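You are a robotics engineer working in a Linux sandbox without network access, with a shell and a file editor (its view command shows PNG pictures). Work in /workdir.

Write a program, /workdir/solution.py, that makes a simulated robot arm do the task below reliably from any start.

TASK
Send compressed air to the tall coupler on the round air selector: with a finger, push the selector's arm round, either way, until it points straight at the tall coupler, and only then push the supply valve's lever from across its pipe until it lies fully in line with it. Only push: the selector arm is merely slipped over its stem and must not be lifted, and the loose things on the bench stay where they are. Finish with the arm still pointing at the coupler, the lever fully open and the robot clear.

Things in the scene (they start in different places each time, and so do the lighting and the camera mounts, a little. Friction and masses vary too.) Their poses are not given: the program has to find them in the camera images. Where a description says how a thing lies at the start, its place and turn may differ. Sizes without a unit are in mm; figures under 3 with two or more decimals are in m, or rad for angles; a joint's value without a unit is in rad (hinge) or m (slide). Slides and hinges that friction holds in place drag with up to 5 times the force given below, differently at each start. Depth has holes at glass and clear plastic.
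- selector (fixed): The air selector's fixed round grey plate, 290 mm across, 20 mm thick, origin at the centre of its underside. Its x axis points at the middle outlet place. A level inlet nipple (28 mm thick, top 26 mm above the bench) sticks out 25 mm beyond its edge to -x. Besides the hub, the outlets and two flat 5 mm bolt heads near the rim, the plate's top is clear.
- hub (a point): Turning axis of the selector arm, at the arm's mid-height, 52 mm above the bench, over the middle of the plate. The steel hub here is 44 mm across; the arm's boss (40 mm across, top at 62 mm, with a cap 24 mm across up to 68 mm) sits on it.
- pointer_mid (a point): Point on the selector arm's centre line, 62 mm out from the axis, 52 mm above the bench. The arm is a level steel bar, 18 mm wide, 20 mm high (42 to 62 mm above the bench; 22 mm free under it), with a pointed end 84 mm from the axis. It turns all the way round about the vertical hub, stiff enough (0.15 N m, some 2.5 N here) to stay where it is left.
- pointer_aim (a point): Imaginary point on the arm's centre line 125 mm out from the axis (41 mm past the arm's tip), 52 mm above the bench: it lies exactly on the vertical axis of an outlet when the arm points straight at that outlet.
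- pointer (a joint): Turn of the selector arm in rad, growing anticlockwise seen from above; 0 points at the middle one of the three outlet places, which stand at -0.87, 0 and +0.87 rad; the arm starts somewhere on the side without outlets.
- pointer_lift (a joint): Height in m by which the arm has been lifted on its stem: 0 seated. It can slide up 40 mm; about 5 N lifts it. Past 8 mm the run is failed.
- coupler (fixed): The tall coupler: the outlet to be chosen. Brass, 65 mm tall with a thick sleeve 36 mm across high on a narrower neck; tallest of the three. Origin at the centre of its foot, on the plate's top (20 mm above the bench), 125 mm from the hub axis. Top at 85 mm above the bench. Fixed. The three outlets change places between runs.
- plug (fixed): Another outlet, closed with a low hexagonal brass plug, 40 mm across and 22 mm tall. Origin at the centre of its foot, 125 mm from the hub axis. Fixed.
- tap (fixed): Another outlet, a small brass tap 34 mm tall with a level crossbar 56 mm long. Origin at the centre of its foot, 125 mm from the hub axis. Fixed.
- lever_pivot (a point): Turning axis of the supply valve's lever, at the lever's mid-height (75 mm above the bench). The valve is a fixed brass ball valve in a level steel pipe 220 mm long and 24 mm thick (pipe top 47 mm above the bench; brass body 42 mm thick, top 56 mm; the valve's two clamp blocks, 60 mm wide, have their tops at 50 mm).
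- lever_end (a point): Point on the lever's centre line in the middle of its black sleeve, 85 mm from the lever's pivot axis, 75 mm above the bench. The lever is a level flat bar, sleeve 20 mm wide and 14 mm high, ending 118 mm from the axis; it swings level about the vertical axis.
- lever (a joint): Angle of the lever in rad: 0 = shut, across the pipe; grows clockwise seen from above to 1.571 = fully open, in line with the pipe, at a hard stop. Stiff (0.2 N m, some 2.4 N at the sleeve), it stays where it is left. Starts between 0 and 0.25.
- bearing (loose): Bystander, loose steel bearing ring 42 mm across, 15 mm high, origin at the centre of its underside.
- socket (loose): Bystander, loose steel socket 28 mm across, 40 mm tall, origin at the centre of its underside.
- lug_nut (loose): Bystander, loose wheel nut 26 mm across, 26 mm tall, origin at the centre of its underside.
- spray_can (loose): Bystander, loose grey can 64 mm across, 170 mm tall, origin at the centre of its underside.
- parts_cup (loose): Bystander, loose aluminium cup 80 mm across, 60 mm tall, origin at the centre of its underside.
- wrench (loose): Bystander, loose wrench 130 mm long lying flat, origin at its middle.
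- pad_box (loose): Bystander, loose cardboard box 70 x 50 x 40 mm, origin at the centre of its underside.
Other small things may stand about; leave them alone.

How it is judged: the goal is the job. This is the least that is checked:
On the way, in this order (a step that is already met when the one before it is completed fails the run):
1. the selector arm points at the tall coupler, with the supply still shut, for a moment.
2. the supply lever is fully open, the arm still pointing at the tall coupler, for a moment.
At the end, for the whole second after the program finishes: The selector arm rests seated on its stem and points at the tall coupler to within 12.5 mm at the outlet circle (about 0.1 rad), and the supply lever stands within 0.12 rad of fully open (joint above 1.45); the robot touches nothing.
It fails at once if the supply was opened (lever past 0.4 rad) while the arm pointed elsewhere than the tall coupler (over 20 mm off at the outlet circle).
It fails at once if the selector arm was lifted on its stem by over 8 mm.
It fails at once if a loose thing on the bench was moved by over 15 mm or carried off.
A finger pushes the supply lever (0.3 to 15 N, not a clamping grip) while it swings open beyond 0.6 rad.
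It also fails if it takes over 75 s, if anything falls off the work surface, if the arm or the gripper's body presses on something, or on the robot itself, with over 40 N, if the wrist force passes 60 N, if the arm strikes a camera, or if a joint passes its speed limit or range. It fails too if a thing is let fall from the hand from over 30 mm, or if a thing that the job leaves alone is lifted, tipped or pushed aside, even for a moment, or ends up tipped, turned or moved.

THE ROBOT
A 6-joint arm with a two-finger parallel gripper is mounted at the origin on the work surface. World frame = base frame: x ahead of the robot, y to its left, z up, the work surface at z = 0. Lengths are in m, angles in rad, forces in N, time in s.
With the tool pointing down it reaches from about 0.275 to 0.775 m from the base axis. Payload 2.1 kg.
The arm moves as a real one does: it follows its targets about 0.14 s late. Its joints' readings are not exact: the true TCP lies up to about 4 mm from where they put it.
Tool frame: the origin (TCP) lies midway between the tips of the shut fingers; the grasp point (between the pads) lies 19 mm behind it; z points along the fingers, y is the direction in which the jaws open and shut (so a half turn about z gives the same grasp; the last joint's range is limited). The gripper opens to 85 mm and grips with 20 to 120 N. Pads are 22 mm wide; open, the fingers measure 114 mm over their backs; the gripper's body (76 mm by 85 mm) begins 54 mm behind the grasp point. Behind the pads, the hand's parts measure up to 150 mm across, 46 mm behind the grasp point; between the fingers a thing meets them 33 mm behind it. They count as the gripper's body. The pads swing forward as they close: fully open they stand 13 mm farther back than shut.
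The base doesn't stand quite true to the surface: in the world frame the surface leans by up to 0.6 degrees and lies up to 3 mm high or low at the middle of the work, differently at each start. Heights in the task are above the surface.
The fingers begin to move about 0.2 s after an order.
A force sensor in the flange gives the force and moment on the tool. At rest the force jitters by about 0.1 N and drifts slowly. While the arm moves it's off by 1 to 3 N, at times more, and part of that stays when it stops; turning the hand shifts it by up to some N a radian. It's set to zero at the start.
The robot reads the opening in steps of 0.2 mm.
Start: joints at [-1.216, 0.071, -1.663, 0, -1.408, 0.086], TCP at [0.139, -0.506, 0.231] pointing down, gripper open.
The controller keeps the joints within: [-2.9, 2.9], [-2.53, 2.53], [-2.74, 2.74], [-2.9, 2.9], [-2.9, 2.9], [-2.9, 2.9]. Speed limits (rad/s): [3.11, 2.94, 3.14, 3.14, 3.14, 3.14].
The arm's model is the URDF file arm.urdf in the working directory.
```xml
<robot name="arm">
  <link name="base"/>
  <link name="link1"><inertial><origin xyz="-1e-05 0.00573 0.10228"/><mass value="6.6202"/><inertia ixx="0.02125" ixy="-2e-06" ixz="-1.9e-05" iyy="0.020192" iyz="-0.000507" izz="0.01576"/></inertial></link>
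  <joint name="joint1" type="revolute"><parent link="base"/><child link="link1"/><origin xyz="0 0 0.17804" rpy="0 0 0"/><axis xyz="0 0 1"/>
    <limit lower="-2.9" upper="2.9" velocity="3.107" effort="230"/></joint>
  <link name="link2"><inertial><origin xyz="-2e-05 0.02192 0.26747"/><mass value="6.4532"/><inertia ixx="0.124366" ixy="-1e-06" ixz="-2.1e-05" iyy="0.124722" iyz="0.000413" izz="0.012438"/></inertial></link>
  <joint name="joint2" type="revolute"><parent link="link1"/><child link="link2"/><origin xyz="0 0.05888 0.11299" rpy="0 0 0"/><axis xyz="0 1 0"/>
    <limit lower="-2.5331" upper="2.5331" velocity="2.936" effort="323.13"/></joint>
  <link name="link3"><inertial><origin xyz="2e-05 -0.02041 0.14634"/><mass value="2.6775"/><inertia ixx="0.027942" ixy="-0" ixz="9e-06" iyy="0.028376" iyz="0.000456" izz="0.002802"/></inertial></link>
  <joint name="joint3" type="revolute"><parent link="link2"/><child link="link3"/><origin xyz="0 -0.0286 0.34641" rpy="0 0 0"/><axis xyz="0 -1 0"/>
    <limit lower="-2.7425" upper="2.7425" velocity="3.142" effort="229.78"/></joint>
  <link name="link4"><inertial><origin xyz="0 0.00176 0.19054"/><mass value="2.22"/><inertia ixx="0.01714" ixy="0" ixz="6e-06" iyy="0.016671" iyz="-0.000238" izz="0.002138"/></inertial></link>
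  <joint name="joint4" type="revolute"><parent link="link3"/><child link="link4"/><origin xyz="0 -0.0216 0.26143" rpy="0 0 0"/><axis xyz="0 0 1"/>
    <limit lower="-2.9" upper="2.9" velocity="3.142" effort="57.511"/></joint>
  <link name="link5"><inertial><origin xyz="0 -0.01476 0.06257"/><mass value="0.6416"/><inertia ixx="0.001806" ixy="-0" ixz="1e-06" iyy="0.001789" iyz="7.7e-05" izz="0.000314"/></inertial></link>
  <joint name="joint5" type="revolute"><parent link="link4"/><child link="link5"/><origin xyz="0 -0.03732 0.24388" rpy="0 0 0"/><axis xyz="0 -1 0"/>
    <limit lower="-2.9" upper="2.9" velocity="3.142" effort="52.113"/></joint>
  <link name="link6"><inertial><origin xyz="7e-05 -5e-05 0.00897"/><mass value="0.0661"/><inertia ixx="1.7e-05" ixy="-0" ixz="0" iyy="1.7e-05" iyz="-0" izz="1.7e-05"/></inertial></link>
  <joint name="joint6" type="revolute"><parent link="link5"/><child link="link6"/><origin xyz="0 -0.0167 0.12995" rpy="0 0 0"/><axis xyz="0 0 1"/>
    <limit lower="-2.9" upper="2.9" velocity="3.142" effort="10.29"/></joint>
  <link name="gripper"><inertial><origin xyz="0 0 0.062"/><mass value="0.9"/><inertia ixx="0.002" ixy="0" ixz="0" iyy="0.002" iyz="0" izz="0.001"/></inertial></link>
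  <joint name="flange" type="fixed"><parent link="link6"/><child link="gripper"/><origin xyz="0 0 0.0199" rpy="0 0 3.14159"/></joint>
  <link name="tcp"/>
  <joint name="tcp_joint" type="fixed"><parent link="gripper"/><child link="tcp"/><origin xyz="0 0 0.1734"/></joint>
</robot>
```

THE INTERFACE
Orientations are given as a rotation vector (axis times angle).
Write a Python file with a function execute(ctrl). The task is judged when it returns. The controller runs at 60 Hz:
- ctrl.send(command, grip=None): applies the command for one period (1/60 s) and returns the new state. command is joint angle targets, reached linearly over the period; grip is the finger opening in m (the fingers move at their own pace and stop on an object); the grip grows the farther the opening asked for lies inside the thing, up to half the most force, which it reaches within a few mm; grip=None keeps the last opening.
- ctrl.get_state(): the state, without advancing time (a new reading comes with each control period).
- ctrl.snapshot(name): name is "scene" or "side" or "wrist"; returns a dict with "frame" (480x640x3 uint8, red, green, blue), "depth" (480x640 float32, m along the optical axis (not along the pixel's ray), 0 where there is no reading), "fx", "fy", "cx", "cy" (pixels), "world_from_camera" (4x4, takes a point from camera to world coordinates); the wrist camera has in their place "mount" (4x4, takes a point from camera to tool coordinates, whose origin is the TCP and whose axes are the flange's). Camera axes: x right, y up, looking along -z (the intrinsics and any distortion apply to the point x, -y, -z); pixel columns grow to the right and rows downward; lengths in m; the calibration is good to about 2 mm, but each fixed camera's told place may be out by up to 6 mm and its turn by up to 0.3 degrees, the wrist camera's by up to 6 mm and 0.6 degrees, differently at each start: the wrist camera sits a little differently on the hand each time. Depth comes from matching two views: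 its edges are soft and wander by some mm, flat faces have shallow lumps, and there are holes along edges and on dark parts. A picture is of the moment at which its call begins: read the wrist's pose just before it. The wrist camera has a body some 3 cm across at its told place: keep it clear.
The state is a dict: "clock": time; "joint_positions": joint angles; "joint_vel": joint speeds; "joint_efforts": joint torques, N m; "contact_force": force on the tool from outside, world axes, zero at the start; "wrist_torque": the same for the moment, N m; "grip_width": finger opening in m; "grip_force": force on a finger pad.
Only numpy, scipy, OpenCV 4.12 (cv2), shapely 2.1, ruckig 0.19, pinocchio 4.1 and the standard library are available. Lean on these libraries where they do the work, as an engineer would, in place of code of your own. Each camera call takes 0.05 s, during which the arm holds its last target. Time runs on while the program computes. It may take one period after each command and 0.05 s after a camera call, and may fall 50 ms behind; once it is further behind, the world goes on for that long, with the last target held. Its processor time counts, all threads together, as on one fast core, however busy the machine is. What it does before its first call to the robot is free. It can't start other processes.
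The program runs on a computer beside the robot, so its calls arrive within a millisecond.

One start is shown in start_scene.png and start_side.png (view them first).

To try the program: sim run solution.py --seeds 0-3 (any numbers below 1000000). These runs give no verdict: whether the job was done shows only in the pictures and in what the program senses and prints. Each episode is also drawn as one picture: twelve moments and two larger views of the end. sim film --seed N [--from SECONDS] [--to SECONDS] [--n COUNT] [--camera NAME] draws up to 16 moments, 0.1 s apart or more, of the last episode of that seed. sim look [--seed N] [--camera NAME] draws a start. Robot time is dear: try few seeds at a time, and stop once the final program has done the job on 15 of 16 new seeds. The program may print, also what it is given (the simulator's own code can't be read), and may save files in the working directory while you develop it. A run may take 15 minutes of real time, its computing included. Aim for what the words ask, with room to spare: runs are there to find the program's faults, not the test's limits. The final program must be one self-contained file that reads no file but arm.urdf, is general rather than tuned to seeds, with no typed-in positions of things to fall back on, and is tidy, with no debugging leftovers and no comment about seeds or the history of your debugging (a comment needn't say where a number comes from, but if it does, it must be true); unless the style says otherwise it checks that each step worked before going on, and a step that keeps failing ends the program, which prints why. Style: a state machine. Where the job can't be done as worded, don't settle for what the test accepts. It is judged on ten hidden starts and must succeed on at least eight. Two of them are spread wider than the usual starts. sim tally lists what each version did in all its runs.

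View /workdir/start_scene.png

View /workdir/start_side.png

```bash
cd /workdir; ls -la; sim --help; cat arm.urdf | head -60; nproc; python3 -c "import matplotlib; print(matplotlib.__version__)"
```

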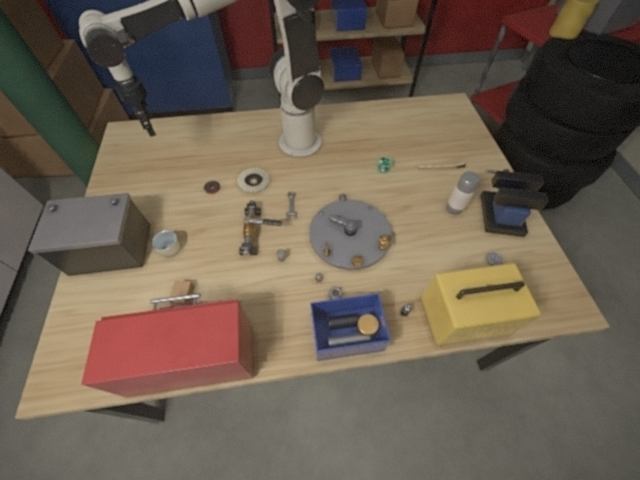

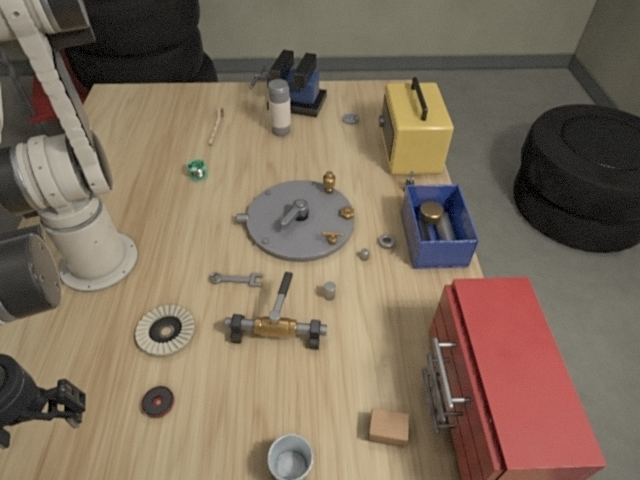

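```text
total 816
drwxr-xr-x  3 agent agent   4096 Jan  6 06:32 .
drwxr-xr-x 23 root  root    4096 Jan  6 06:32 ..
-rw-r--r--  1 agent agent   3038 Jan  1  1970 arm.urdf
drwxr-xr-x  2 agent agent   4096 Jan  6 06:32 pics
-rw-r--r--  1 agent agent 391890 Jan  1  1970 start_scene.png
-rw-r--r--  1 agent agent 422309 Jan  1  1970 start_side.png
usage: sim [-h] {run,look,film,tally} ...

positional arguments:
  {run,look,film,tally}

options:
  -h, --help            show this help message and exit
<robot name="arm">
  <link name="base"/>
  <link name="link1"><inertial><origin xyz="-1e-05 0.00573 0.10228"/><mass value="6.6202"/><inertia ixx="0.02125" ixy="-2e-06" ixz="-1.9e-05" iyy="0.020192" iyz="-0.000507" izz="0.01576"/></inertial></link>
  <joint name="joint1" type="revolute"><parent link="base"/><child link="link1"/><origin xyz="0 0 0.17804" rpy="0 0 0"/><axis xyz="0 0 1"/>
    <limit lower="-2.9" upper="2.9" velocity="3.107" effort="230"/></joint>
  <link name="link2"><inertial><origin xyz="-2e-05 0.02192 0.26747"/><mass value="6.4532"/><inertia ixx="0.124366" ixy="-1e-06" ixz="-2.1e-05" iyy="0.124722" iyz="0.000413" izz="0.012438"/></inertial></link>
  <joint name="joint2" type="revolute"><parent link="link1"/><child link="link2"/><origin xyz="0 0.05888 0.11299" rpy="0 0 0"/><axis xyz="0 1 0"/>
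    <limit lower="-2.5331" upper="2.5331" velocity="2.936" effort="323.13"/></joint>
  <link name="link3"><inertial><origin xyz="2e-05 -0.02041 0.14634"/><mass value="2.6775"/><inertia ixx="0.027942" ixy="-0" ixz="9e-06" iyy="0.028376" iyz="0.000456" izz="0.002802"/></inertial></link>
  <joint name="joint3" type="revolute"><parent link="link2"/><child link="link3"/><origin xyz="0 -0.0286 0.34641" rpy="0 0 0"/><axis xyz="0 -1 0"/>
    <limit lower="-2.7425" upper="2.7425" velocity="3.142" effort="229.78"/></joint>
  <link name="link4"><inertial><origin xyz="0 0.00176 0.19054"/><mass value="2.22"/><inertia ixx="0.01714" ixy="0" ixz="6e-06" iyy="0.016671" iyz="-0.000238" izz="0.002138"/></inertial></link>
  <joint name="joint4" type="revolute"><parent link="link3"/><child link="link4"/><origin xyz="0 -0.0216 0.26143" rpy="0 0 0"/><axis xyz="0 0 1"/>
    <limit lower="-2.9" upper="2.9" velocity="3.142" effort="57.511"/></joint>
  <link name="link5"><inertial><origin xyz="0 -0.01476 0.06257"/><mass value="0.6416"/><inertia ixx="0.001806" ixy="-0" ixz="1e-06" iyy="0.001789" iyz="7.7e-05" izz="0.000314"/></inertial></link>
  <joint name="joint5" type="revolute"><parent link="link4"/><child link="link5"/><origin xyz="0 -0.03732 0.24388" rpy="0 0 0"/><axis xyz="0 -1 0"/>
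    <limit lower="-2.9" upper="2.9" velocity="3.142" effort="52.113"/></joint>
  <link name="link6"><inertial><origin xyz="7e-05 -5e-05 0.00897"/><mass value="0.0661"/><inertia ixx="1.7e-05" ixy="-0" ixz="0" iyy="1.7e-05" iyz="-0" izz="1.7e-05"/></inertial></link>
  <joint name="joint6" type="revolute"><parent link="link5"/><child link="link6"/><origin xyz="0 -0.0167 0.12995" rpy="0 0 0"/><axis xyz="0 0 1"/>
    <limit lower="-2.9" upper="2.9" velocity="3.142" effort="10.29"/></joint>
  <link name="gripper"><inertial><origin xyz="0 0 0.062"/><mass value="0.9"/><inertia ixx="0.002" ixy="0" ixz="0" iyy="0.002" iyz="0" izz="0.001"/></inertial></link>
  <joint name="flange" type="fixed"><parent link="link6"/><child link="gripper"/><origin xyz="0 0 0.0199" rpy="0 0 3.14159"/></joint>
  <link name="tcp"/>
  <joint name="tcp_joint" type="fixed"><parent link="gripper"/><child link="tcp"/><origin xyz="0 0 0.1734"/></joint>
</robot>4
Traceback (most recent call last):
  File "<string>", line 1, in <module>
    import matplotlib; print(matplotlib.__version__)
    ^^^^^^^^^^^^^^^^^
ModuleNotFoundError: No module named 'matplotlib'
```

```bash
cd /workdir; for c in run look film tally; do sim $c --help; done; for s in 1 2 3 4 5 6; do sim look --seed $s --camera scene; done; sim look --seed 1 --camera wrist; ls pics; python3 -c "import cv2, pinocchio, ruckig, shapely, scipy; print('ok', scipy.__version__)"
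```

```text
usage: sim run [-h] [--seeds SEEDS] [--film] program

positional arguments:
  program

options:
  -h, --help     show this help message and exit
  --seeds SEEDS
  --film
usage: sim look [-h] [--seed SEED] [--camera CAMERA]

options:
  -h, --help       show this help message and exit
  --seed SEED
  --camera CAMERA
usage: sim film [-h] [--seed SEED] [--from START] [--to STOP] [--n N]
                [--camera CAMERA]

options:
  -h, --help       show this help message and exit
  --seed SEED
  --from START
  --to STOP
  --n N
  --camera CAMERA
usage: sim tally [-h] [program]

positional arguments:
  program

options:
  -h, --help  show this help message and exit
picture: /workdir/pics/look_1.png
picture: /workdir/pics/look_2.png
picture: /workdir/pics/look_3.png
picture: /workdir/pics/look_4.png
picture: /workdir/pics/look_5.png
picture: /workdir/pics/look_6.png
picture: /workdir/pics/look_7.png
look_1.png
look_2.png
look_3.png
look_4.png
look_5.png
look_6.png
look_7.png
ok 1.16.1
```

```bash
cd /workdir; python3 -c "
import cv2,numpy as np
ims=[cv2.imread(f'pics/look_{i}.png') for i in range(1,7)]
print(ims[0].shape)
cv2.imwrite('m.png',np.vstack([np.hstack(ims[:3]),np.hstack(ims[3:])]))"
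```

View /workdir/m.png

View /workdir/pics/look_7.png

```text
(480, 640, 3)
```

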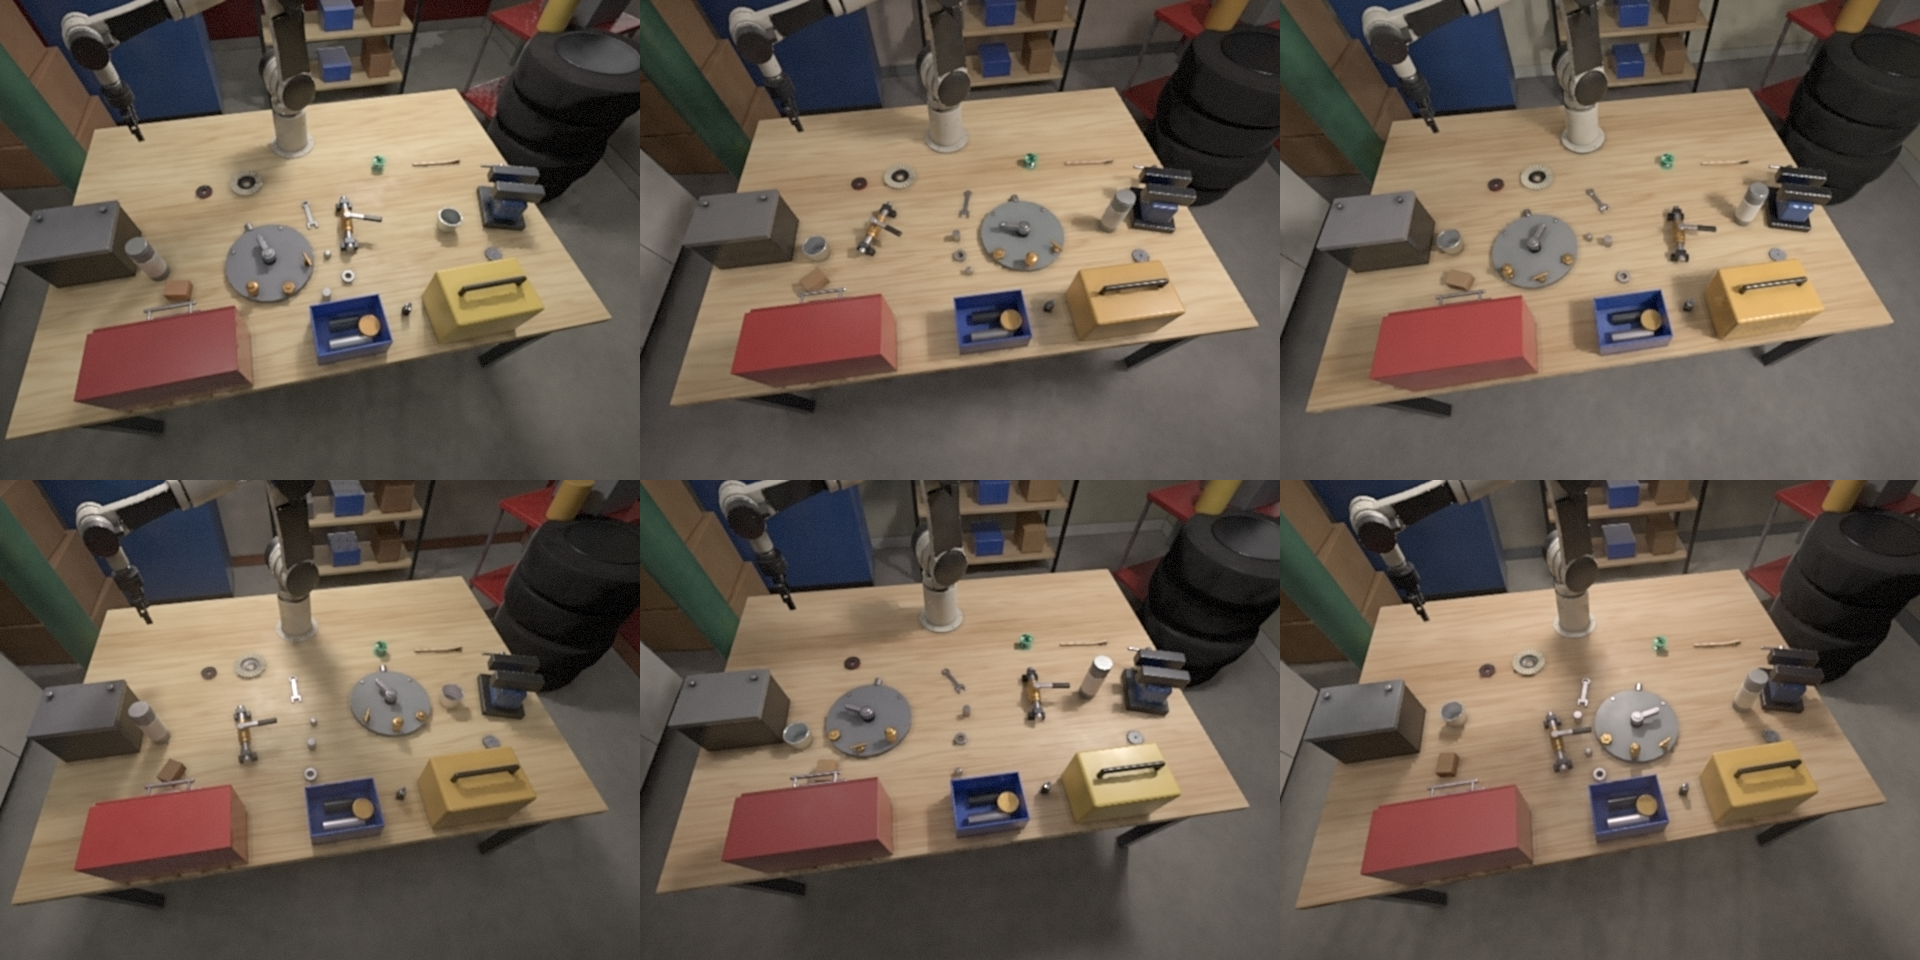

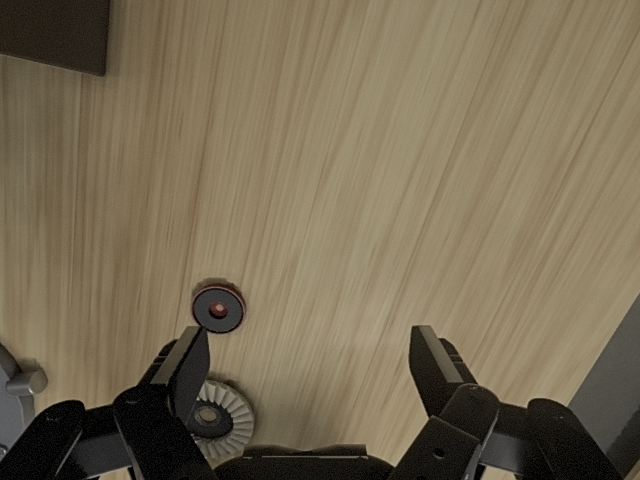

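```bash
cd /workdir; mkdir -p data; cat > probe.py <<'E'
import numpy as np, pickle, time, pinocchio as pin
np.set_printoptions(precision=4,suppress=True)
def execute(ctrl):
    d={n:ctrl.snapshot(n) for n in ('scene','side','wrist')}
    d['state']=ctrl.get_state()
    print(d['state'])
    for n in ('scene','side','wrist'):
        print(n,{k:v for k,v in d[n].items() if k not in('frame','depth')})
    pickle.dump(d,open('data/p_%d.pkl'%(time.time()*1000),'wb'))
E
sim run probe.py --seeds 5; ls data
```

```text
seed 5: ran (1.45 s)
  peaks (forces smoothed over 0.04 s; joint_speed as a share of its limit): {'wrist_N': 0.02, 'joint_speed': 0.0}
  printed:
    {'clock': 0.15, 'joint_positions': array([-1.2155,  0.0706, -1.6637,  0.0001, -1.4077,  0.0865]), 'joint_vel': array([-0.    ,  0.0006,  0.0011,  0.0014, -0.0015, -0.    ]), 'joint_efforts': array([ -0.0988, -27.9425,  21.3557,  -0.7666,   0.018 ,  -0.0834]), 'contact_force': array([-0.1465, -0.1678,  0.0708]), 'wrist_torque': array([-0.0016, -0.0013,  0.0017]), 'grip_force': 0.0, 'grip_width': 0.085417}
    scene {'fx': 330.4123294349679, 'fy': 330.4123294349679, 'cx': 324.85408437718803, 'cy': 241.0832643619928, 'world_from_camera': array([[ 0.1366, -0.8427,  0.5208,  1.1342],
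           [ 0.9905,  0.1062, -0.0879, -0.0738],
           [ 0.0187,  0.5278,  0.8492,  0.9805],
           [ 0.    ,  0.    ,  0.    ,  1.    ]])}
    side {'fx': 472.5071585969404, 'fy': 472.5071585969404, 'cx': 318.48204441991186, 'cy': 234.75205281389898, 'world_from_camera': array([[ 0.9952,  0.0823, -0.0532,  0.5035],
           [-0.0963,  0.7205, -0.6867, -0.7559],
           [-0.0182,  0.6885,  0.725 ,  0.915 ],
           [ 0.    ,  0.    ,  0.    ,  1.    ]])}
    wrist {'fx': 351.72657708003453, 'fy': 351.72657708003453, 'cx': 315.67245113975343, 'cy': 248.60371897961176, 'mount': array([[ 0.0001,  0.9444,  0.3288,  0.0853],
           [ 1.    ,  0.    , -0.0004, -0.0001],
           [-0.0004,  0.3288, -0.9444, -0.1423],
           [ 0.    ,  0.    ,  0.    ,  1.    ]])}
1 run
p_1799217197000.pkl
```

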